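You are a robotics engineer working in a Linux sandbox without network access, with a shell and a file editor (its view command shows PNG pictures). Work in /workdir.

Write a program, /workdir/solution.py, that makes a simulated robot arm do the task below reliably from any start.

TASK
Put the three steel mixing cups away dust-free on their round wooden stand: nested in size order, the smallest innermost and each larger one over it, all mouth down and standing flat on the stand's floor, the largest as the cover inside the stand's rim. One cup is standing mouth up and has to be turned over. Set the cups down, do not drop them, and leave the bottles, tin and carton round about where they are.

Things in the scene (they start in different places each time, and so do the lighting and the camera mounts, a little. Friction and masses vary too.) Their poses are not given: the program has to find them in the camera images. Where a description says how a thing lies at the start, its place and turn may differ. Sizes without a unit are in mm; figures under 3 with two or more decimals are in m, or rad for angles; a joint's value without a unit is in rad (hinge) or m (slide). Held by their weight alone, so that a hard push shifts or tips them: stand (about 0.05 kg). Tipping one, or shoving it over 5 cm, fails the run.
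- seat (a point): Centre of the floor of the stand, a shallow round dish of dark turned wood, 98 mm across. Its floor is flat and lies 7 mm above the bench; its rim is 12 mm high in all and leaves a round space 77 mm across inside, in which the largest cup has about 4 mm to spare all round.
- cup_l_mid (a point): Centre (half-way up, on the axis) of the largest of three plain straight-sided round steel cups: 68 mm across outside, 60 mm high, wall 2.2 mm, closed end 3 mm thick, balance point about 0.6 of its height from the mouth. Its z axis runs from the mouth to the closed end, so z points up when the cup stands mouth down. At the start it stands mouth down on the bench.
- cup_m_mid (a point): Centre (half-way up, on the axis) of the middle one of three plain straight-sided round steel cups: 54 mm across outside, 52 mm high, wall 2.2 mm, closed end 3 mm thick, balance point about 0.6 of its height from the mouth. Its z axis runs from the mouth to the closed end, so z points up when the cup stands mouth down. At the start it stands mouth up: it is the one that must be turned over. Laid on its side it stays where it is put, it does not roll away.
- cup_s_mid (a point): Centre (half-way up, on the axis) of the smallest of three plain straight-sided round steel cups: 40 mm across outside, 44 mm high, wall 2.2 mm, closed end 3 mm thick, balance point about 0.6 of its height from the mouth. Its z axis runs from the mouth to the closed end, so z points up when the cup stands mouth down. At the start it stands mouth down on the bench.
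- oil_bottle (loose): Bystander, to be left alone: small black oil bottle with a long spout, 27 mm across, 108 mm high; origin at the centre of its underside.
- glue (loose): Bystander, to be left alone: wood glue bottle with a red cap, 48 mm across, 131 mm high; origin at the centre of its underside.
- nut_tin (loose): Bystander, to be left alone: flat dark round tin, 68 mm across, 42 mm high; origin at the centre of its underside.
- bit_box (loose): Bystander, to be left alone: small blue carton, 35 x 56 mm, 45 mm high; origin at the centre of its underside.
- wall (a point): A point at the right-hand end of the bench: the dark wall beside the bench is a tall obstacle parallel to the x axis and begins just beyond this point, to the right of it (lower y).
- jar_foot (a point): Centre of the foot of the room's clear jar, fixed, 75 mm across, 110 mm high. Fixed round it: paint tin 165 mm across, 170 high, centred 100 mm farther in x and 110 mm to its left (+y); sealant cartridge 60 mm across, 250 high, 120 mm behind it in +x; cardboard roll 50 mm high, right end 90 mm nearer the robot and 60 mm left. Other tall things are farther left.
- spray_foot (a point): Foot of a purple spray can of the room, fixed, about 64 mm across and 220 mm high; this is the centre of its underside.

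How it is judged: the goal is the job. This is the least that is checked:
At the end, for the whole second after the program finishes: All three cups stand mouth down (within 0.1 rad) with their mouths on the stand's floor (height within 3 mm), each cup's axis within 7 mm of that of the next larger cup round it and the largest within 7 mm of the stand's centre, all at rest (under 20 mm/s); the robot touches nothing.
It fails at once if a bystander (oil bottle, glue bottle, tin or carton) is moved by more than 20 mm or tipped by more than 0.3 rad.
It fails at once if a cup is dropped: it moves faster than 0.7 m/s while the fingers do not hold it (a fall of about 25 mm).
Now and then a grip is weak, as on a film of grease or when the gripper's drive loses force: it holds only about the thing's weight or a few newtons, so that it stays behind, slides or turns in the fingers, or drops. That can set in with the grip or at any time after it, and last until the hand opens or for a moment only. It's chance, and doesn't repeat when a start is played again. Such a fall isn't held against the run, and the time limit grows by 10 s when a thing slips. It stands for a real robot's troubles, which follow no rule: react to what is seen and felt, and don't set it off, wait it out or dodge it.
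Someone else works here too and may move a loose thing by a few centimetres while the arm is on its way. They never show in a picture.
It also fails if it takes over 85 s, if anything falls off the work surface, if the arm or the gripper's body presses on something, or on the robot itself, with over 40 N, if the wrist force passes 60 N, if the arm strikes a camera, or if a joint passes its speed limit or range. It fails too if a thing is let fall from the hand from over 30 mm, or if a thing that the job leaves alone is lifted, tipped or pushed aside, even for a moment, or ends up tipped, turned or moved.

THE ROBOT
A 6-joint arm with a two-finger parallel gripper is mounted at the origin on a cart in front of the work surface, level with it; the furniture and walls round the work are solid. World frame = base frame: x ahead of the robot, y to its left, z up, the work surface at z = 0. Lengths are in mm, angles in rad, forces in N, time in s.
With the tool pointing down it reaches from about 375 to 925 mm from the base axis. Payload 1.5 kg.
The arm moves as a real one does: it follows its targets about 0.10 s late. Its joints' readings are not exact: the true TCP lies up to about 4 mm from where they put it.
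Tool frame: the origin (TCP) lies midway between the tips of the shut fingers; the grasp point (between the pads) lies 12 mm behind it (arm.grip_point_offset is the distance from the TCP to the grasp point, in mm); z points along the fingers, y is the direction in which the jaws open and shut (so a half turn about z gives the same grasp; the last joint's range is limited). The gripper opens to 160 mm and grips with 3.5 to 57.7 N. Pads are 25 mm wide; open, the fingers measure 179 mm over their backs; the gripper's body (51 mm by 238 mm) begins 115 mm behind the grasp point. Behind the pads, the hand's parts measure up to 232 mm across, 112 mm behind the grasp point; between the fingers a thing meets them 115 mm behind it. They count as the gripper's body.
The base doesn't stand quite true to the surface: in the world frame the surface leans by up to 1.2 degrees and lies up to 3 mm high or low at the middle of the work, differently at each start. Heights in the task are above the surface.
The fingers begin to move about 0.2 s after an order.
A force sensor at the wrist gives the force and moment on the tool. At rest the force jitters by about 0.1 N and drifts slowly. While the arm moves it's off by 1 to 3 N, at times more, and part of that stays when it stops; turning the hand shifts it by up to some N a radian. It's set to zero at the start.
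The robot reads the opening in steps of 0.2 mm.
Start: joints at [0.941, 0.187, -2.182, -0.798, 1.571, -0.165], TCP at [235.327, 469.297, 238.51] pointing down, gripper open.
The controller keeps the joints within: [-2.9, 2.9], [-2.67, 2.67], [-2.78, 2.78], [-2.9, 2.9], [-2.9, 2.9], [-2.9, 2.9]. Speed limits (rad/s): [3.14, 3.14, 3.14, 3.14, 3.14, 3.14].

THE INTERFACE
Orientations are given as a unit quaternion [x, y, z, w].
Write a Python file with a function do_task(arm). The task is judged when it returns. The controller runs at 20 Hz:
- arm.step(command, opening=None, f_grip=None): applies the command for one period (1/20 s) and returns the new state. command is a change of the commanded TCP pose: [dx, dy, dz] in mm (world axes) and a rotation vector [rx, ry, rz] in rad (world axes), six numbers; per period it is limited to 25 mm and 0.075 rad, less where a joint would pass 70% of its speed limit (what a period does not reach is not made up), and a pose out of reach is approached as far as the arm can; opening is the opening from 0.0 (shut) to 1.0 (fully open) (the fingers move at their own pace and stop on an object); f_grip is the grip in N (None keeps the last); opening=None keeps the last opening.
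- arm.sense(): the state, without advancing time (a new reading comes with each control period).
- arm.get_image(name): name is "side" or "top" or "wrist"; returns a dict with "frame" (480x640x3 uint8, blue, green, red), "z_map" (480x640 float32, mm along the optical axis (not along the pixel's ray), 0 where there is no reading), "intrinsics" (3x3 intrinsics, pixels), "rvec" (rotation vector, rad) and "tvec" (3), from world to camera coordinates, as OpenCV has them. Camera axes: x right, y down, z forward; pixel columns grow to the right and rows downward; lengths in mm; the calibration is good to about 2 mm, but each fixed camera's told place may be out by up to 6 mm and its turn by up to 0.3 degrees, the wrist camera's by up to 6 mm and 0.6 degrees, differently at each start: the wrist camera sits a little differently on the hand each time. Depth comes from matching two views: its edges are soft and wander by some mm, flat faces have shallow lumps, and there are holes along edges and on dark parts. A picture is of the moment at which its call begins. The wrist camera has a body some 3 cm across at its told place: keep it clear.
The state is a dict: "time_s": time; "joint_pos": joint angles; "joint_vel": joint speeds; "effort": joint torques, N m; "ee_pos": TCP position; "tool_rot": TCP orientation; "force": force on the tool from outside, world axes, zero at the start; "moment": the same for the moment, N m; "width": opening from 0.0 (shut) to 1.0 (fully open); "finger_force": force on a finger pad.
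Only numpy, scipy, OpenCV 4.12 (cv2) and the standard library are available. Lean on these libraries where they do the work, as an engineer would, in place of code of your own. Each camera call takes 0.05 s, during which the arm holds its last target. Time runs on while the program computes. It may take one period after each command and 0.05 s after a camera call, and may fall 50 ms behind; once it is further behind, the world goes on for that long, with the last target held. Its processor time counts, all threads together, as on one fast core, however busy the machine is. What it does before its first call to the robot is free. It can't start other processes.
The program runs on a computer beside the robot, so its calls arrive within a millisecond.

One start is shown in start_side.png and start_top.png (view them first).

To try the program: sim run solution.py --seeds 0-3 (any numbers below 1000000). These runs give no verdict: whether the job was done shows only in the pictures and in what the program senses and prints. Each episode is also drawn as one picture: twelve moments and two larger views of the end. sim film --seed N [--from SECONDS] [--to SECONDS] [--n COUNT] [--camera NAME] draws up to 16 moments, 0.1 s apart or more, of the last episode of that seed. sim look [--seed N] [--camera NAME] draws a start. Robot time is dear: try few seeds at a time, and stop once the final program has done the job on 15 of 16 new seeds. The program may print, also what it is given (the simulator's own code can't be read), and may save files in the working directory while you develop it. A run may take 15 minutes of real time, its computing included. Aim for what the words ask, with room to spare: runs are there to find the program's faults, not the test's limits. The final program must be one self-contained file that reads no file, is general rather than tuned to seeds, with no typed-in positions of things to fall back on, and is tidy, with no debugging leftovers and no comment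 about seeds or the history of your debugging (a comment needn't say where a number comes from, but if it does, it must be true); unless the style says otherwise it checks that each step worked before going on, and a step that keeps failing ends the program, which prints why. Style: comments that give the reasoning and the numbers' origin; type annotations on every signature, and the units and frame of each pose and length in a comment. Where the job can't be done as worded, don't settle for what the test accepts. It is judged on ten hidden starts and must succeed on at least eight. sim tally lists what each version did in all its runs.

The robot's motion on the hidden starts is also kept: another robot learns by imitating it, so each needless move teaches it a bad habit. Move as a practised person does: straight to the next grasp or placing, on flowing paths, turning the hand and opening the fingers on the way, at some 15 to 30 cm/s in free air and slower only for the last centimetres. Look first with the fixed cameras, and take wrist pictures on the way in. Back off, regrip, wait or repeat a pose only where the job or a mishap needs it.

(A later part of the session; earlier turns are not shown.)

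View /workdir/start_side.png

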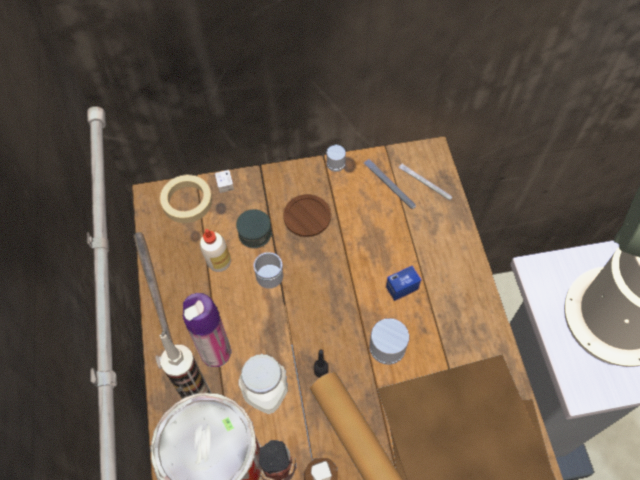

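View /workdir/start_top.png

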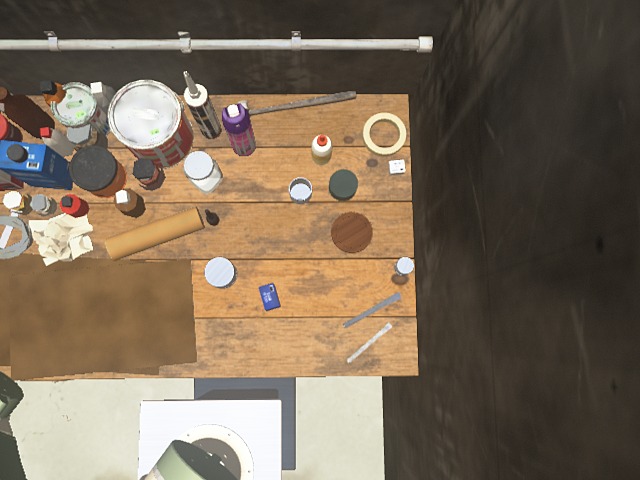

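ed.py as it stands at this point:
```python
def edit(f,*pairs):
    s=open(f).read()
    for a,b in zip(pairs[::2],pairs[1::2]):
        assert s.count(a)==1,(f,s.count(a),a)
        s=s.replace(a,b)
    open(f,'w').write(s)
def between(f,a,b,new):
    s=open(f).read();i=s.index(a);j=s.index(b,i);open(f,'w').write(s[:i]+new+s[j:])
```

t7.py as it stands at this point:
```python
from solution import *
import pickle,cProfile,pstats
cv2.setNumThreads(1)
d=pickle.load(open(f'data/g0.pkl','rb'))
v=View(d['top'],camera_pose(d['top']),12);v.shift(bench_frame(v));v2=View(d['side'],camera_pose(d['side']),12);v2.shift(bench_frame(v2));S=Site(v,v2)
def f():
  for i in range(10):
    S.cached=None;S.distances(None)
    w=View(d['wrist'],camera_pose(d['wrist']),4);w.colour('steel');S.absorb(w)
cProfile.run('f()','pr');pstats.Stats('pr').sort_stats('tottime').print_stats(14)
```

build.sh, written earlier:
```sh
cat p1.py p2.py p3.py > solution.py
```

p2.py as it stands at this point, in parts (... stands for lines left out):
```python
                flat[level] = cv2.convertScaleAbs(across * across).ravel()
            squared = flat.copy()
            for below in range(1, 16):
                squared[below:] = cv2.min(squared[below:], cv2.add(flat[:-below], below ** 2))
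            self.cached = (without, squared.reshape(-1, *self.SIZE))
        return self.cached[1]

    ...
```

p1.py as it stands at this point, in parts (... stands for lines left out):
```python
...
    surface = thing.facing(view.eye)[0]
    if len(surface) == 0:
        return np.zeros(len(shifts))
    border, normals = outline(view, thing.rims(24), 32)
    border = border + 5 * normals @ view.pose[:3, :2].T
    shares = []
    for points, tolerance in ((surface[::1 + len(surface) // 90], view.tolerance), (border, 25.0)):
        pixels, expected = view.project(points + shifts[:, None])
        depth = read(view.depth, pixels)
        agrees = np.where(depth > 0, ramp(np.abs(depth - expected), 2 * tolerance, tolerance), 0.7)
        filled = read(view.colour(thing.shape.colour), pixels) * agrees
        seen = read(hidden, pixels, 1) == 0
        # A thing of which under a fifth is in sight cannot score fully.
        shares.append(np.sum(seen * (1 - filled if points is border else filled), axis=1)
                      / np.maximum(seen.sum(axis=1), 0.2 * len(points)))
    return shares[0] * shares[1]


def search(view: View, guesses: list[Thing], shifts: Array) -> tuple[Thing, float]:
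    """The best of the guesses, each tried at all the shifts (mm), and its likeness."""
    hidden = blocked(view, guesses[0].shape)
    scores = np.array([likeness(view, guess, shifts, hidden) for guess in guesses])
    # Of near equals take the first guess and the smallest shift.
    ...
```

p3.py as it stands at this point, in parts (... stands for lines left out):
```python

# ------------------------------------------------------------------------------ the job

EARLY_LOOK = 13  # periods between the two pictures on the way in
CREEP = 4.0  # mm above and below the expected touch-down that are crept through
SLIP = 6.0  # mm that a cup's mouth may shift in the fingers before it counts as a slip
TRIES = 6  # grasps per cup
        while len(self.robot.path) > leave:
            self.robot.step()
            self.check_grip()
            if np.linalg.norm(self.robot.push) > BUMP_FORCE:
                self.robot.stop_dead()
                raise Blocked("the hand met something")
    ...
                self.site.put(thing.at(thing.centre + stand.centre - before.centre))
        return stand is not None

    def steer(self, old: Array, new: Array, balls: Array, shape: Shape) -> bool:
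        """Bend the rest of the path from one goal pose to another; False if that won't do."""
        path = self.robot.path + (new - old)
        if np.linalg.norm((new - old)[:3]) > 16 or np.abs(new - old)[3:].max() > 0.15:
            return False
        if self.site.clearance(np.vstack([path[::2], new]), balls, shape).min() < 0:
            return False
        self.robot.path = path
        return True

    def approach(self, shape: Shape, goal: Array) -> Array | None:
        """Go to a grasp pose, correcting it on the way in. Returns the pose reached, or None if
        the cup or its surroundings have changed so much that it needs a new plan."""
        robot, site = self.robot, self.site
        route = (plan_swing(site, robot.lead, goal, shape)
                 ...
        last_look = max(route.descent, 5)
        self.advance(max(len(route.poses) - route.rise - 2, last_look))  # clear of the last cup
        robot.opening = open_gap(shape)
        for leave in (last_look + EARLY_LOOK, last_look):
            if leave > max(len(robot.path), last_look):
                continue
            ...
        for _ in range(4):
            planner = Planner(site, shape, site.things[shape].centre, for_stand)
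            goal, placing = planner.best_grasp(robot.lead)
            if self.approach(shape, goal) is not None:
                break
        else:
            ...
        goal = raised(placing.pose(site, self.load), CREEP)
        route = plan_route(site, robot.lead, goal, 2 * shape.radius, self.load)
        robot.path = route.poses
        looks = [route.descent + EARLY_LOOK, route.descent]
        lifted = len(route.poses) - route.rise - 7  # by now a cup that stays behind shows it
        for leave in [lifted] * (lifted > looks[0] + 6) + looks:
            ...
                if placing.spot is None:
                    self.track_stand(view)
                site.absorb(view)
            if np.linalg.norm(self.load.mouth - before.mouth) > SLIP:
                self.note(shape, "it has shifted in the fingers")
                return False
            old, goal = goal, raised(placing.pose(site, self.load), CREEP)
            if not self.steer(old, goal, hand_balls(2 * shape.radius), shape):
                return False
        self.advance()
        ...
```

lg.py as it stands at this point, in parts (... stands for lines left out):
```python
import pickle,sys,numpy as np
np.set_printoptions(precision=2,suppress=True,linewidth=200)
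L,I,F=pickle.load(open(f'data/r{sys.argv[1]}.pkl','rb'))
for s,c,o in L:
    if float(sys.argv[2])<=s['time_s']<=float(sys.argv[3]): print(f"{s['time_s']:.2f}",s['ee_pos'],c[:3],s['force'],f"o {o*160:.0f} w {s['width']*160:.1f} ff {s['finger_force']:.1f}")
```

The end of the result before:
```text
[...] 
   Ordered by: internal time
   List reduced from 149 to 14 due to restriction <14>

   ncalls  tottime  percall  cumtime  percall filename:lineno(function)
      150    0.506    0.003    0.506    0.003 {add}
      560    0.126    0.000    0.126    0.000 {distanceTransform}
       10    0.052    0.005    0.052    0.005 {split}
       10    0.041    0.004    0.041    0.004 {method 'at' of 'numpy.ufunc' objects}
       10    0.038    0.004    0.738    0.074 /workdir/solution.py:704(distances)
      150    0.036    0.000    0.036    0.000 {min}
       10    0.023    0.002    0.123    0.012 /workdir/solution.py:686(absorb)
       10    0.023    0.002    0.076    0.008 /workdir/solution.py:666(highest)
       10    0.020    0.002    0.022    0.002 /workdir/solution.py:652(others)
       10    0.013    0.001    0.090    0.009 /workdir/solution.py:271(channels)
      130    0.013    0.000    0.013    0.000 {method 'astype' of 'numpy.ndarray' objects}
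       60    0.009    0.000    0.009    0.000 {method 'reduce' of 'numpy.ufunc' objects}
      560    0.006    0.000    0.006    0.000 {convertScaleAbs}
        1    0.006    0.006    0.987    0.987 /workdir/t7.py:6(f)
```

```bash
cd /workdir; python3 - <<'E'
from ed import *
edit('p2.py','''                squared[below:] = cv2.min(squared[below:], cv2.add(flat[:-below], below ** 2))
''','''                slant = cv2.LUT(flat[:-below], np.minimum(np.arange(256) + below ** 2, 255).astype(np.uint8))
                np.minimum(squared[below:], slant, out=squared[below:])
''')
between('p1.py','    border, normals = outline(view, thing.rims(24), 32)','\n\ndef search','''    border, normals = outline(view, thing.rims(24), 32)
    # 3.5 mm either side of the outline, or more where the pixels are coarse.
    outwards = max(3.5, view.tolerance / 2.5) * normals @ view.pose[:3, :2].T
    score = np.ones(len(shifts))
    for points, tolerance, wanted in ((surface[::1 + len(surface) // 60], view.tolerance, 1),
                                      (border - outwards, 60.0, 1), (border + outwards, 25.0, 0)):
        pixels, expected = view.project(points + shifts[:, None])
        depth = read(view.depth, pixels)
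        agrees = np.where(depth > 0, ramp(np.abs(depth - expected), 2 * tolerance, tolerance), 0.9)
        filled = read(view.colour(thing.shape.colour), pixels) * agrees
        seen = read(hidden, pixels, 1) == 0
        # A thing of which under a fifth is in sight cannot score fully.
        score *= (np.sum(seen * (1 - np.abs(filled - wanted)), axis=1)
                  / np.maximum(seen.sum(axis=1), 0.2 * len(points)))
    return score
''')
edit('p3.py','''            if np.linalg.norm(self.robot.push) > BUMP_FORCE:''','''            if min(np.linalg.norm(self.robot.push), np.linalg.norm(self.robot.forces[-1])) > BUMP_FORCE:''','''EARLY_LOOK = 13  # periods between the two pictures on the way in
''','')
between('p3.py','        for leave in (last_look + EARLY','    def pick(','''        self.advance(last_look)
        view, expected = self.look(goal), site.things[shape]
        cup = track(view, expected)
        if cup is None:
            raise Mishap("it is not where it was")
        site.put(cup)
        site.absorb(view)
        if cup.axis @ expected.axis < 0.9 or not self.steer(goal, grasp_pose(cup, *goal[3:]), shape):
            return False
        self.advance()
        return True

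''')
edit('p3.py','''goal: Array) -> Array | None:
        """Go to a grasp pose, correcting it on the way in. Returns the pose reached, or None if
        the cup or its surroundings have changed so much that it needs a new plan."""''','''goal: Array) -> bool:
        """Go to a grasp pose, correcting it on the way in. Returns False if the cup or its
        surroundings have changed so much that it needs a new plan."""''','if self.approach(shape, goal) is not None:','if self.approach(shape, goal):',
'def steer(self, old: Array, new: Array, balls: Array, shape: Shape)','def steer(self, old: Array, new: Array, shape: Shape)',
'''        if self.site.clearance(np.vstack([path[::2], new]), balls''','''        balls = hand_balls(2 * shape.radius if self.load else open_gap(shape))
        if self.site.clearance(np.vstack([path[::2], new]), balls''')
between('p3.py','        looks = [route.descent','            if np.linalg.norm(self.load.mouth','''        # One picture once the cup is off the bench, to see that it came along, and one coming in.
        lifted, coming_in = len(route.poses) - route.rise - 6, route.descent + 1
        for leave in [lifted] * (lifted > coming_in + 8) + [coming_in]:
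            self.advance(leave)
            before = self.load
            view = self.look(goal)
            if placing.spot is None:
                self.track_stand(view)
            site.absorb(view)
''')
edit('p3.py','self.steer(old, goal, hand_balls(2 * shape.radius), shape)','self.steer(old, goal, shape)')
E
sh build.sh; OMP_NUM_THREADS=1 python3 t7.py | head -12;  OMP_NUM_THREADS=1 python3 t6.py | grep -c FAIL; sim run dev.py --seeds 0; cat $(ls -t data/r*.txt | head -1)
```

```text
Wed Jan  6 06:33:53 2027    pr

         10344 function calls in 0.752 seconds

   Ordered by: internal time
   List reduced from 148 to 14 due to restriction <14>

   ncalls  tottime  percall  cumtime  percall filename:lineno(function)
      150    0.234    0.002    0.234    0.002 {LUT}
      560    0.137    0.000    0.137    0.000 {distanceTransform}
       10    0.059    0.006    0.469    0.047 /workdir/solution.py:706(distances)
       10    0.051    0.005    0.051    0.005 {split}
1
seed 0: ran (30.66 s, 0.46 s of it while the program computed)
  peaks (forces smoothed over 0.04 s; joint_speed as a share of its limit): {'wrist_N': 11.46, 'joint_speed': 0.49}
  printed:
    10.9 s, middle cup: it has shifted in the fingers
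    11.1 s, middle cup: it slipped out of the fingers
    Done: the largest cup stands 2.5 mm off the stand's centre.
    key 1603278
seed 0 drawn, picture: /workdir/pics/film_19_0.png
1 run
0.00 best_grasp [ 484.25 -231.78   14.81    1.05    0.26] None 1.05 4.8 [112ms]
0.00 plan_route 71 0 10 to [ 484.25 -231.78   14.81    1.05    0.26] [68ms]
3.53 look lvl -0.9 tcp [ 481.17 -191.09  103.02]  [34ms]
3.53 refine small cup [ 485.89 -233.88   21.93] [-0.01  0.    1.  ] 1.00 [12ms]
3.53 steer True [ 3.2   0.58 -0.07  0.    0.  ] [48ms]
4.68 pick gap 39.6 ff 22.0 load [-1.1  -0.   -7.39] -15.0 trk [ 0.25 -0.3   0.34] [498ms]
4.68 plan_route 27 3 4 to [ 685.86 -159.61   26.15    1.05    0.26] [20ms]
5.13 refine small cup [ 489.01 -231.71   37.27] [ 0. -0.  1.] 1.00 [28ms]
5.13 look lvl -0.3 tcp [ 490.99 -229.23   30.25] load [-1.22 -0.49 -7.6 ] [ 0.26  0.   -0.97] -15.1 [61ms]
5.13 refine stand [ 690.61 -157.55    6.48] [ 0. -0. -1.] 0.98 [16ms]
5.13 steer True [6.74 4.54 0.31 0.   0.  ] [48ms]
5.83 refine small cup [ 631.81 -177.57   66.72] [-0.01  0.01  1.  ] 1.00 [32ms]
5.83 look lvl -0.5 tcp [ 633.72 -174.99   59.77] load [-1.27 -0.37 -7.55] [ 0.26 -0.01 -0.96] -15.2 [67ms]
5.83 refine stand [ 689.39 -158.51    5.93] [ 0. -0. -1.] 1.00 [16ms]
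5.83 steer True [-1.29 -0.86 -0.48  0.    0.  ] [48ms]
6.98 refine small cup [ 690.04 -157.74   29.34] [-0. -0.  1.] 1.00 [16ms]
6.98 look lvl -0.8 tcp [ 691.72 -155.89   19.26] load [  0.3   -0.52 -10.37] [ 0.26  0.   -0.97] -15.0 [37ms]
6.98 touch_down True cup [ 690.04 -157.74   29.34] want [ 689.39 -158.51   28.93] push [ 0.43 -0.1   0.11] [80ms]
7.38 look lvl -0.8 tcp [ 691.44 -156.07   18.58]  [30ms]
7.38 refine stand [ 689.39 -158.8     6.31] [ 0. -0. -1.] 1.00 [12ms]
7.38 refine small cup [ 689.95 -157.69   28.96] [-0. -0.  1.] 1.00 [16ms]
7.38 place off [1.2, 304.3, 204.7] [559ms]
7.38 best_grasp [ 569.66 -443.72   14.61    1.83   -0.52] [ 420.   -258.05] 0.79 11.9 [240ms]
7.38 plan_route 46 7 12 to [ 569.66 -443.72   14.61    1.83   -0.52] [64ms]
9.19 look lvl -0.7 tcp [ 592.77 -396.06   94.82]  [35ms]
9.19 refine middle cup [ 566.72 -434.89   25.62] [-0.   -0.01 -1.  ] 0.97 [16ms]
9.19 steer True [-1.39  3.04  0.    0.    0.  ] [48ms]
10.44 pick gap 53.8 ff 22.0 load [  0.08  -0.   -12.25] -150.0 trk [ 0.22 -0.16  0.45] [559ms]
10.44 plan_route 46 3 3 to [ 427.47 -250.58   24.79    0.79    1.05] [20ms]
10.89 refine middle cup [ 566.07 -434.66   25.98] [-0.   -0.01 -1.  ] 1.00 [28ms]
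10.89 look lvl -0.9 tcp [ 567.4  -438.18   33.74] load [ 7.12 -0.38  4.84] [ 0.49 -0.    0.87] -150.7 [62ms]
10.89 note *** middle cup it has shifted in the fingers [0ms]
10.89 plan_route 37 0 3 to [ 414.82 -238.77   27.16    0.79    1.06] [20ms]
11.14 note *** middle cup it slipped out of the fingers [0ms]
12.24 look lvl -0.9 tcp [ 551.38 -392.09   97.17]  [34ms]
12.24 refine stand [ 689.39 -158.8     6.31] [ 0.  0. -1.] 0.00 [8ms]
12.24 refine stand [ 689.39 -158.8     6.31] [ 0.  0. -1.] 0.00 [8ms]
12.24 refine middle cup [ 560.32 -420.22   44.36] [ 0.13 -0.29 -0.95] 0.03 [12ms]
12.24 refine middle cup [ 565.13 -436.39   26.23] [ 0.02 -0.01 -1.  ] 0.98 [12ms]
12.24 best_grasp [ 566.68 -442.19   14.61    1.83   -0.52] [ 420.   -258.05] 0.79 10.7 [216ms]
12.24 plan_route 21 0 12 to [ 566.68 -442.19   14.61    1.83   -0.52] [48ms]
12.81 look lvl -0.7 tcp [ 559.07 -412.36  105.95]  [32ms]
12.81 refine middle cup [ 565.1  -436.4    25.94] [ 0.01 -0.02 -1.  ] 0.97 [12ms]
12.81 steer True [-0.03 -0.01  0.    0.    0.  ] [44ms]
14.06 pick gap 53.3 ff 22.0 load [ -0.16  -0.   -12.6 ] -150.0 trk [ 0.14 -0.14  0.35] [463ms]
14.06 plan_route 46 3 3 to [ 427.77 -250.29   24.83    0.79    1.05] [20ms]
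14.51 refine middle cup [ 563.62 -433.49   44.29] [ 0.  0. -1.] 0.99 [28ms]
14.51 look lvl -0.9 tcp [ 565.7  -439.56   33.16] load [ -0.03  -0.44 -12.84] [0.5  0.   0.86] -149.8 [70ms]
14.51 steer True [ 0.39 -0.22 -0.27  0.   -0.  ] [43ms]
16.21 refine middle cup [ 446.05 -243.28   88.98] [ 0.62  0.77 -0.14] 1.00 [32ms]
16.21 look lvl -1.4 tcp [ 452.52 -235.85   81.39] load [ -0.28  -0.29 -12.43] [ 0.51 -0.01  0.86] -149.1 [66ms]
16.21 steer True [-0.31 -0.11  0.28  0.   -0.01] [48ms]
17.06 touch_down True cup [ 420.5  -258.15   27.31] want [ 420.   -258.05   27.  ] push [-2.43 -0.39  5.19] [25ms]
17.41 look lvl -1.2 tcp [ 428.25 -250.99   20.46]  [32ms]
17.41 refine middle cup [ 419.48 -257.71   26.95] [0.71 0.71 0.01] 1.00 [12ms]
17.41 place off [1.2, 287.5, 204.7] [489ms]
17.41 best_grasp [ 417.16 -260.04   18.46    0.79   -0.79] None 0.79 5.6 [92ms]
18.61 look lvl -1.1 tcp [ 420.87 -255.51   18.41]  [37ms]
18.61 refine middle cup [ 419.84 -255.99   26.5 ] [ 0.7   0.71 -0.01] 1.00 [16ms]
18.61 steer True [ 0.37  1.71 -0.45  0.    0.  ] [48ms]
19.51 pick gap 53.3 ff 22.0 load [-4.09  0.   -8.67] -45.2 trk [-0.67  0.77 -0.55] [316ms]
19.51 plan_route 41 3 11 to [ 696.06 -151.86   34.1     0.79    0.79] [19ms]
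19.96 refine middle cup [ 424.69 -252.69   42.97] [0.7  0.71 0.02] 1.00 [20ms]
19.96 look lvl -2.1 tcp [ 422.5  -255.46   34.63] load [-3.17 -0.41 -8.48] [ 0.71 -0.   -0.7 ] -45.4 [55ms]
19.96 refine stand [ 689.39 -158.8     6.31] [ 0.  0. -1.] 0.00 [28ms]
19.96 refine stand [ 689.39 -158.8     6.31] [ 0.  0. -1.] 0.00 [28ms]
19.96 steer True [-0.25 -0.84 -0.49  0.    0.  ] [32ms]
21.01 refine middle cup [ 628.98 -181.36  100.66] [0.24 0.25 0.94] 1.00 [32ms]
21.01 look lvl -0.2 tcp [ 633.78 -177.26   94.74] load [-3.17 -0.48 -8.04] [ 0.71 -0.01 -0.7 ] -45.3 [66ms]
21.01 refine stand [ 689.41 -158.86    5.81] [ 0. -0. -1.] 1.00 [16ms]
21.01 steer True [-0.17 -0.33 -0.21  0.   -0.  ] [48ms]
22.36 touch_down True cup [ 690.62 -158.74   33.02] want [ 689.68 -158.3    32.81] push [-3.17  0.11  5.59] [32ms]
22.71 look lvl -0.2 tcp [ 696.19 -153.23   27.89]  [30ms]
22.71 refine stand [ 690.87 -148.      4.6 ] [-0.  0. -1.] 0.20 [16ms]
22.71 refine stand [ 690.87 -148.      4.6 ] [-0.  0. -1.] 0.20 [12ms]
22.71 refine middle cup [ 690.93 -158.65   32.76] [-0.02 -0.    1.  ] 1.00 [8ms]
22.71 place off [1.2, 1.5, 204.7] [563ms]
22.71 best_grasp [ 489.22 -129.73   24.41    0.52    0.26] None 0.52 2.2 [64ms]
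22.71 plan_route 39 8 11 to [ 489.22 -129.73   24.41    0.52    0.26] [40ms]
24.16 look lvl -1.4 tcp [ 538.3  -134.97  103.2 ]  [32ms]
24.16 refine large cup [ 489.64 -129.12   29.88] [ 0. -0.  1.] 1.00 [12ms]
24.16 steer True [ 3.11  2.17 -0.12  0.    0.  ] [32ms]
25.36 pick gap 67.7 ff 22.0 load [-2.59 -0.   -5.19] -15.1 trk [ 0.94 -0.14  1.26] [288ms]
25.36 plan_route 36 3 13 to [ 693.5  -156.83   36.48    0.52    0.26] [20ms]
25.81 refine large cup [ 491.59 -129.07   44.92] [-0.01 -0.    1.  ] 1.00 [24ms]
25.81 look lvl -0.5 tcp [ 494.82 -127.61   40.26] load [-2.22 -0.36 -5.41] [ 0.25 -0.01 -0.97] -14.2 [55ms]
25.81 refine stand [ 691.14 -157.67    6.35] [ 0. -0. -1.] 1.00 [8ms]
25.81 steer True [ 1.59  0.69  0.17  0.   -0.02] [36ms]
26.51 refine large cup [ 626.5  -147.68  106.69] [0.02 0.03 1.  ] 1.00 [20ms]
26.51 look lvl -0.4 tcp [ 630.15 -145.77  101.81] load [-2.8  -0.19 -5.74] [ 0.27 -0.02 -0.96] -15.8 [40ms]
26.51 refine stand [ 689.79 -158.1     5.72] [ 0.  0. -1.] 1.00 [8ms]
26.51 steer True [-0.76  0.12 -0.68  0.    0.03] [28ms]
27.91 touch_down True cup [ 691.48 -158.07   36.9 ] want [ 690.56 -157.99   36.72] push [-1.53  0.43  4.46] [29ms]
28.26 look lvl -0.4 tcp [ 695.01 -156.23   31.39]  [32ms]
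28.26 refine stand [ 689.52 -158.61    5.76] [-0. -0. -1.] 0.90 [12ms]
28.26 refine large cup [ 691.33 -157.86   36.83] [0.02 0.01 1.  ] 1.00 [12ms]
28.26 place off [1.2, 1.5, 2.0] [422ms]
29.31 look lvl -0.7 tcp [ 694.32 -155.88  127.07]  [37ms]
29.31 refine stand [ 689.99 -158.5     6.02] [-0. -0. -1.] 0.85 [16ms]
29.31 refine large cup [ 692.33 -157.68   36.68] [-0.01  0.    1.  ] 1.00 [12ms]
```

View /workdir/pics/film_19_0.png

```bash
cd /workdir; python3 lg.py 1603278 10.2 12.3; python3 lg.py 1603278 4.6 7.1 | awk 'NR%3==0';  python3 lg.py 1603278 21 22.8; OMP_NUM_THREADS=1 python3 t6.py | grep -B4 -A3 FAIL
cat > wv.py <<'E'
import pickle,sys,numpy as np,cv2
L,I,F=pickle.load(open(f'data/r{sys.argv[1]}.pkl','rb'))
t0,t1=(float(sys.argv[2]),float(sys.argv[3])) if len(sys.argv)>2 else (0.1,999)
o=[]
for i,(n,s,im) in enumerate(I):
    if not t0<=s['time_s']<=t1: continue
    img=im['frame'].copy();K=im['intrinsics']
    for k,pose,P,sc in F:
        if k==i:
            c=(P-pose[:3,3])@pose[:3,:3];uv=(c@K.T);uv=uv[:,:2]/uv[:,2:]
            cv2.polylines(img,[cv2.convexHull(np.round(uv.clip(-5e3,5e3)).astype(np.int32))],True,(0,255,0) if sc>.72 else (0,0,255),1)
    cv2.putText(img,f"{s['time_s']:.2f}",(5,25),0,.8,(0,255,255),2);o.append(cv2.resize(img,(480,360),interpolation=cv2.INTER_AREA))
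o=o[:20]
while len(o)%4:o.append(o[0]*0)
cv2.imwrite('v.png',np.vstack([np.hstack(o[i:i+4]) for i in range(0,len(o),4)]))
E
python3 wv.py 1603278
```

View /workdir/v.png

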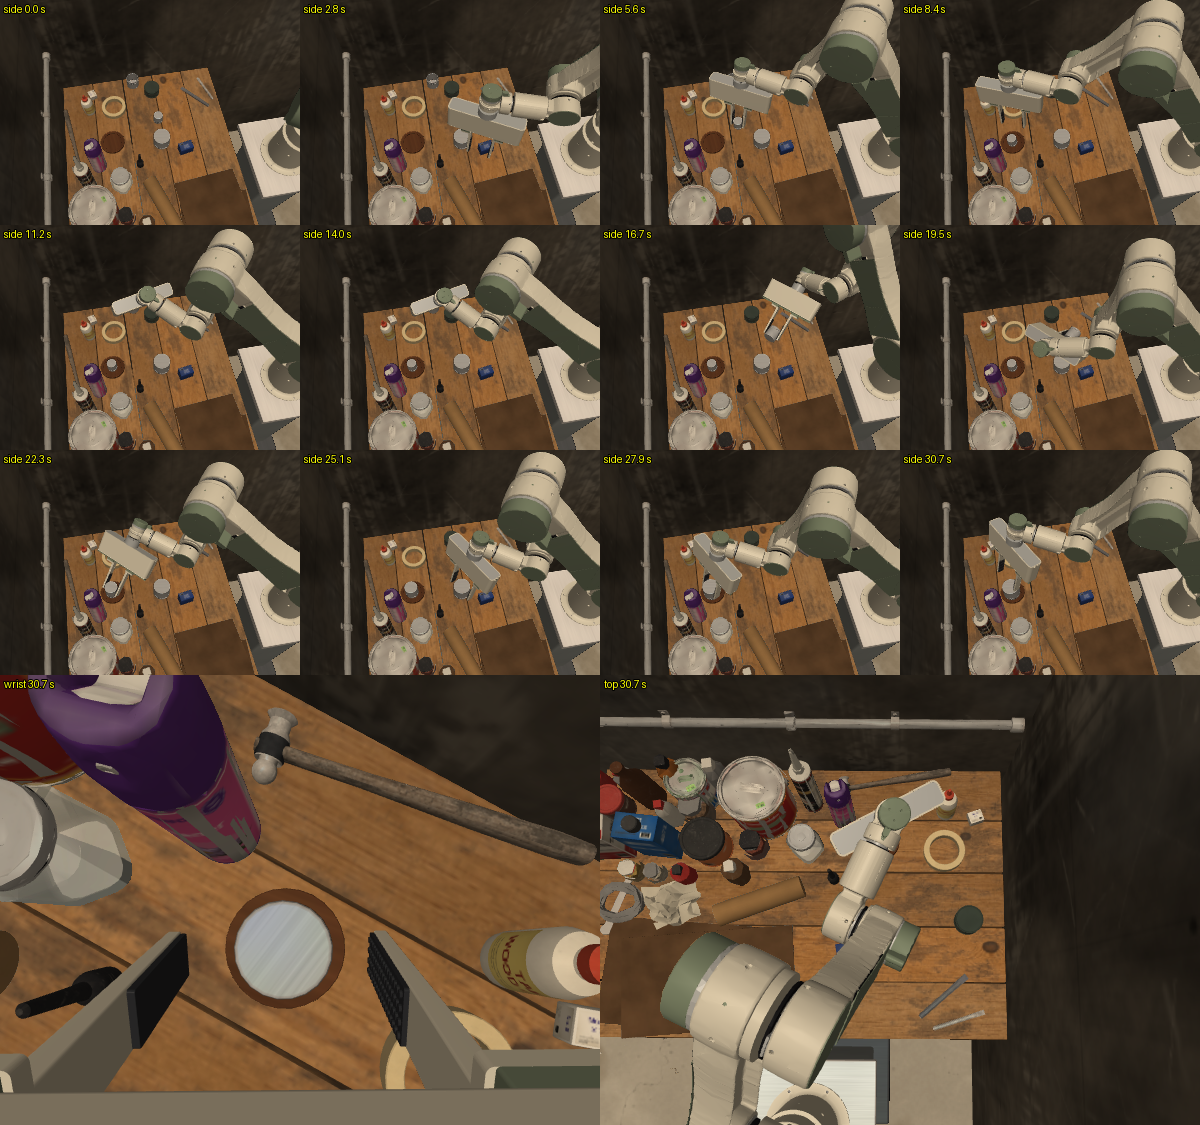

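```text
10.24 [ 568.12 -440.82   15.92] [-0.    0.   -0.09] [-0.98  0.08 -0.65] o 0 w 79.9 ff 0.0
10.29 [ 568.32 -440.96   16.04] [0. 0. 0.] [-0.57 -0.49 -0.5 ] o 0 w 75.6 ff 0.0
10.34 [ 568.55 -441.14   16.5 ] [0. 0. 0.] [-0.55 -0.41 -0.39] o 0 w 67.5 ff 0.0
10.39 [ 568.61 -441.18   16.58] [0. 0. 0.] [-0.45 -0.18 -0.35] o 0 w 58.1 ff 0.0
10.44 [ 568.52 -441.15   16.48] [0. 0. 0.] [-0.8   0.26  0.42] o 0 w 53.8 ff 22.0
10.49 [ 568.52 -441.15   16.48] [ 0.   -0.    0.11] [-0.74 -0.32 -0.44] o 0 w 53.8 ff 22.0
10.54 [ 568.52 -441.15   16.48] [ 0.   -0.01  0.5 ] [-0.59 -0.09 -0.07] o 0 w 53.8 ff 22.0
10.59 [ 568.52 -441.14   16.49] [ 0.   -0.02  1.23] [-0.38 -0.48 -0.82] o 0 w 53.8 ff 22.0
10.64 [ 568.46 -441.07   16.74] [-0.   -0.01  2.25] [-0.47 -0.78 -1.44] o 0 w 54.0 ff 7.4
10.69 [ 568.47 -440.99   18.04] [-0.04  0.12  3.41] [ 0.36 -0.57 -0.45] o 0 w 53.6 ff 4.4
10.74 [ 568.4  -440.81   20.35] [-0.16  0.52  4.5 ] [ 0.27 -1.01 -1.15] o 0 w 53.6 ff 4.4
10.79 [ 568.15 -440.57   23.91] [-0.39  1.34  5.32] [-1.8  -1.78 -1.38] o 0 w 53.6 ff 4.4
10.84 [ 567.88 -440.05   28.94] [-0.76  2.63  5.75] [-0.39 -1.67 -2.74] o 0 w 53.6 ff 4.4
10.89 [ 567.46 -438.78   35.05] [-1.25  4.34  5.83] [ 0.82 -1.85 -1.33] o 0 w 53.6 ff 4.4
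10.99 [ 566.87 -433.53   47.31] [-1.74  6.05  5.72] [-0.95 -0.24  1.36] o 0 w 53.3 ff 4.4
11.04 [ 565.73 -430.43   49.56] [-2.06  7.1   5.65] [ 1.31 -2.63 -0.69] o 0 w 53.1 ff 4.3
11.09 [ 562.89 -425.18   52.54] [-2.11  7.14  5.74] [-1.46 -2.31  0.11] o 0 w 46.6 ff 2.9
11.14 [ 561.43 -417.78   57.85] [-1.94  6.21  6.12] [-2.3  -0.9   0.02] o 0 w 27.0 ff 0.0
11.19 [ 559.38 -409.99   62.92] [-1.64  4.69  6.61] [-2.05  1.55 -2.03] o 80 w 9.9 ff 0.0
11.24 [ 557.26 -403.63   68.63] [-1.3   3.06  6.79] [-1.15  1.74 -1.14] o 80 w 3.6 ff 0.0
11.29 [ 555.68 -399.03   75.31] [-1.    1.73  6.35] [-1.76  0.22 -0.75] o 80 w 1.1 ff 0.0
11.34 [ 554.72 -396.18   82.49] [-0.75  0.93  5.25] [-1.13  0.84 -1.01] o 80 w 0.5 ff 0.0
11.39 [ 554.16 -395.04   89.77] [-0.56  0.58  3.7 ] [-0.92 -0.12 -0.29] o 80 w 5.0 ff 0.0
11.44 [ 554.   -394.68   96.21] [-0.36  0.38  2.12] [-0.8  -1.65 -1.21] o 80 w 13.1 ff 0.0
11.49 [ 554.33 -394.05  100.84] [-0.17  0.18  0.88] [-0.65  0.34 -0.97] o 80 w 22.5 ff 0.0
11.54 [ 554.4  -393.66  103.24] [-0.04  0.04  0.19] [-0.3  -0.46  0.29] o 80 w 32.4 ff 0.0
11.59 [ 553.87 -393.63  103.32] [0. 0. 0.] [-0.69  0.04  0.72] o 80 w 42.5 ff 0.0
11.64 [ 553.01 -393.38  101.8 ] [0. 0. 0.] [-0.54 -0.84  0.69] o 80 w 52.7 ff 0.0
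11.69 [ 552.33 -393.18  100.52] [0. 0. 0.] [-0.97 -0.59 -0.28] o 80 w 62.8 ff 0.0
11.74 [ 552.13 -393.31  100.  ] [0. 0. 0.] [-0.12 -0.81 -0.21] o 80 w 72.7 ff 0.0
11.79 [ 551.82 -393.34   99.47] [0. 0. 0.] [-0.66 -0.31 -0.59] o 80 w 77.4 ff 0.0
11.84 [ 551.68 -393.39   99.2 ] [0. 0. 0.] [-0.57 -0.29 -0.54] o 80 w 79.0 ff 0.0
11.89 [ 551.65 -393.5    99.22] [0. 0. 0.] [-0.17 -0.41 -0.54] o 80 w 79.7 ff 0.0
11.94 [ 551.59 -393.55   99.19] [0. 0. 0.] [-0.23 -0.01 -0.43] o 80 w 79.9 ff 0.0
11.99 [ 551.55 -393.58   99.16] [0. 0. 0.] [-0.32 -0.03 -0.41] o 80 w 79.9 ff 0.0
12.04 [ 551.56 -393.62   99.2 ] [0. 0. 0.] [-0.4  -0.16 -0.38] o 80 w 79.9 ff 0.0
12.09 [ 551.54 -393.64   99.2 ] [0. 0. 0.] [-0.16 -0.06 -0.34] o 80 w 79.9 ff 0.0
12.14 [ 551.52 -393.63   99.17] [0. 0. 0.] [-0.34 -0.1  -0.55] o 80 w 79.9 ff 0.0
12.19 [ 551.53 -393.65   99.18] [0. 0. 0.] [-0.36 -0.14 -0.47] o 80 w 79.9 ff 0.0
12.24 [ 551.54 -393.66   99.2 ] [0. 0. 0.] [-0.38 -0.02 -0.55] o 80 w 79.9 ff 0.0
4.73 [ 487.74 -231.82   19.65] [ 0.  -0.   0.1] [-0.07 -0.12  0.16] o 0 w 39.6 ff 22.0
4.88 [ 487.5  -231.69   20.02] [ 0.06 -0.01  2.17] [-0.06 -0.06 -1.09] o 0 w 39.6 ff 22.0
5.03 [ 487.88 -231.46   26.84] [2.1  0.69 4.36] [-0.13 -0.49 -2.01] o 0 w 39.6 ff 22.0
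5.23 [ 500.98 -227.85   44.66] [7.37 2.64 3.47] [ 2.11 -0.32  1.56] o 0 w 39.6 ff 22.0
5.38 [ 517.78 -219.55   49.24] [12.47  4.84  2.71] [-1.8   0.88 -1.6 ] o 0 w 39.6 ff 22.0
5.53 [ 556.39 -205.88   58.77] [13.44  5.1   1.86] [ 0.44 -0.41  1.18] o 0 w 39.6 ff 22.0
5.68 [ 596.39 -190.06   64.01] [12.64  4.55  0.72] [1.2  1.54 1.24] o 0 w 39.6 ff 22.0
5.83 [ 633.83 -176.02   65.43] [11.41  4.13 -0.77] [ 0.85 -1.27 -0.82] o 0 w 39.6 ff 22.0
6.03 [ 666.19 -164.29   61.68] [ 6.88  2.48 -3.12] [-0.39 -1.43 -0.37] o 0 w 39.6 ff 12.1
6.18 [ 686.63 -156.36   52.99] [ 1.56  0.56 -4.4 ] [0.97 0.18 1.16] o 0 w 39.6 ff 11.1
6.33 [ 689.24 -155.03   38.05] [ 0.01  0.04 -2.88] [-0.88 -0.43 -0.3 ] o 0 w 39.6 ff 11.1
6.48 [ 689.81 -154.99   30.33] [-0.    0.02 -1.04] [-0.54  0.23 -1.14] o 0 w 39.6 ff 11.1
6.63 [ 691.31 -155.94   28.97] [-0.    0.01 -0.73] [-0.16  0.21 -0.52] o 0 w 39.6 ff 11.1
6.78 [ 691.97 -156.08   27.64] [-0.    0.01 -0.66] [-1.31  0.49  1.41] o 0 w 39.6 ff 11.1
6.93 [ 691.8  -156.26   25.34] [-0.    0.   -0.29] [-0.5   0.37  1.68] o 0 w 39.6 ff 11.1
21.01 [ 633.94 -178.83  100.61] [11.2   4.27  0.76] [-1.51  0.25 -0.64] o 0 w 53.3 ff 22.0
21.11 [ 649.89 -174.09   97.88] [10.45  3.99  0.14] [ 1.84 -2.63 -3.08] o 0 w 53.3 ff 22.0
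21.16 [ 656.37 -169.62   99.04] [ 9.25  3.53 -0.64] [-1.8   0.55 -1.03] o 0 w 53.3 ff 22.0
21.21 [ 667.73 -165.41  102.66] [ 7.59  2.89 -1.56] [ 2.72 -0.29  3.93] o 0 w 53.3 ff 22.0
21.26 [ 676.08 -163.54  101.62] [ 5.65  2.15 -2.51] [ 2.57 -0.76  1.64] o 0 w 53.3 ff 22.0
21.31 [ 682.13 -161.73   97.66] [ 3.74  1.43 -3.4 ] [-0.2  -0.72 -1.42] o 0 w 53.3 ff 22.0
21.36 [ 686.68 -159.37   93.21] [ 2.11  0.82 -4.12] [0.19 0.   0.13] o 0 w 53.3 ff 22.0
21.41 [ 689.88 -157.64   88.77] [ 0.95  0.4  -4.62] [ 0.48  1.61 -0.61] o 0 w 53.3 ff 22.0
21.46 [ 691.85 -156.74   84.35] [ 0.3   0.17 -4.91] [-0.22 -0.18 -0.99] o 0 w 53.3 ff 22.0
21.51 [ 693.01 -156.18   80.05] [ 0.04  0.09 -5.03] [-0.4   0.13 -1.55] o 0 w 53.3 ff 22.0
21.56 [ 693.86 -155.52   76.17] [-0.01  0.08 -5.06] [-0.67  0.57 -1.13] o 0 w 53.3 ff 22.0
21.61 [ 694.54 -155.21   72.32] [-0.01  0.08 -5.06] [ 0.2   0.82 -0.56] o 0 w 53.3 ff 22.0
21.66 [ 695.01 -155.2    68.13] [-0.01  0.08 -5.06] [-0.21  0.71 -0.66] o 0 w 53.3 ff 22.0
21.71 [ 695.27 -155.13   63.48] [-0.01  0.08 -4.98] [-0.29 -0.59 -0.67] o 0 w 53.3 ff 22.0
21.76 [ 695.39 -154.9    58.55] [-0.01  0.07 -4.68] [0.43 0.89 0.33] o 0 w 53.3 ff 22.0
21.81 [ 695.36 -154.72   53.52] [-0.01  0.06 -4.11] [ 0.6   0.5  -0.74] o 0 w 53.3 ff 22.0
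21.86 [ 695.23 -154.6    48.69] [-0.01  0.05 -3.33] [ 0.89 -0.44  0.14] o 0 w 53.3 ff 22.0
21.91 [ 695.09 -154.4    44.46] [-0.    0.04 -2.46] [ 0.22 -0.22  0.33] o 0 w 53.3 ff 22.0
21.96 [ 695.02 -154.19   41.15] [-0.    0.03 -1.68] [ 0.4   0.85 -0.98] o 0 w 53.3 ff 22.0
22.01 [ 695.04 -154.13   38.88] [-0.    0.02 -1.11] [ 0.07  0.53 -0.85] o 0 w 53.3 ff 22.0
22.06 [ 695.19 -154.18   37.6 ] [-0.    0.01 -0.81] [-0.03 -0.11 -0.7 ] o 0 w 53.3 ff 22.0
22.11 [ 695.44 -154.24   37.02] [-0.    0.01 -0.73] [ 0.19 -0.21 -0.52] o 0 w 53.3 ff 22.0
22.16 [ 695.7  -154.32   36.73] [-0.    0.01 -0.73] [-0.18  0.19 -0.7 ] o 0 w 53.3 ff 22.0
22.21 [ 695.88 -154.37   36.37] [-0.    0.01 -0.73] [ 0.21 -0.21 -0.62] o 0 w 53.3 ff 22.0
22.26 [ 695.98 -154.26   35.83] [-0.    0.01 -0.71] [-1.25 -1.14  0.39] o 0 w 53.3 ff 22.0
22.31 [ 696.31 -154.13   35.83] [-0.    0.01 -0.66] [-1.47 -0.    2.46] o 0 w 53.3 ff 22.0
22.36 [ 696.65 -154.04   35.78] [-0.    0.01 -0.57] [-3.1   0.01  4.89] o 0 w 53.3 ff 22.0
22.41 [ 696.96 -153.96   35.75] [ 0.   -0.02  1.23] [-3.9  -0.4   7.16] o 80 w 53.3 ff 22.0
22.46 [ 697.   -153.97   35.76] [0. 0. 0.] [-3.09  0.04  6.76] o 80 w 53.3 ff 22.0
22.51 [ 697.02 -153.94   35.75] [0. 0. 0.] [-3.66 -0.4   6.97] o 80 w 53.3 ff 22.0
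22.56 [ 697.   -153.97   35.77] [0. 0. 0.] [-2.95 -0.24  5.98] o 80 w 53.3 ff 22.0
22.61 [ 696.35 -154.17   34.25] [0. 0. 0.] [-0.65 -0.53  0.49] o 80 w 57.8 ff 0.0
22.66 [ 695.8  -153.69   33.44] [0. 0. 0.] [-0.75 -0.   -0.76] o 80 w 65.9 ff 0.0
22.71 [ 696.24 -153.78   34.07] [0. 0. 0.] [ 0.57 -0.09  1.09] o 80 w 74.5 ff 0.0
   middl [ 563. -443.   15.  105.  -30.] [ 428. -250.   21.   45.   60.] clr [18. 18. 19. 28.] T 2.3 2.35 zmax [94. 90.] cpu 0.26 0.07
   middl [ 418. -261.   19.   45.  -45.] [ 696. -159.   30.   30.   45.] clr [31. 31. 25. 25.] T 1.4 2.1 zmax [21. 99.] cpu 0.09 0.0
   large [ 490. -131.   24.   15.   15.] [ 691. -162.   31.   15.   15.] clr [20. 34. 24. 24.] T 1.9 1.85 zmax [102. 115.] cpu 0.1 0.07
1 wall -502 0.64
FAIL there is no room to take the small cup [235. 469. 239.  63.   0.] [ 490. -131.   24.   15.   15.]
2 wall -495 0.45
   small [ 658. -236.   14.  120.    0.] [444. -56.  21. 120.   0.] clr [24. 24. 24. 30.] T 3.75 1.8 zmax [243. 105.] cpu 0.1 0.07
   middl [ 581. -203.   17.   75.   45.] [ 443. -164.   19.   75.  -45.] clr [28. 33. 22. 22.] T 1.9 1.6 zmax [94. 55.] cpu 0.28 0.06
```

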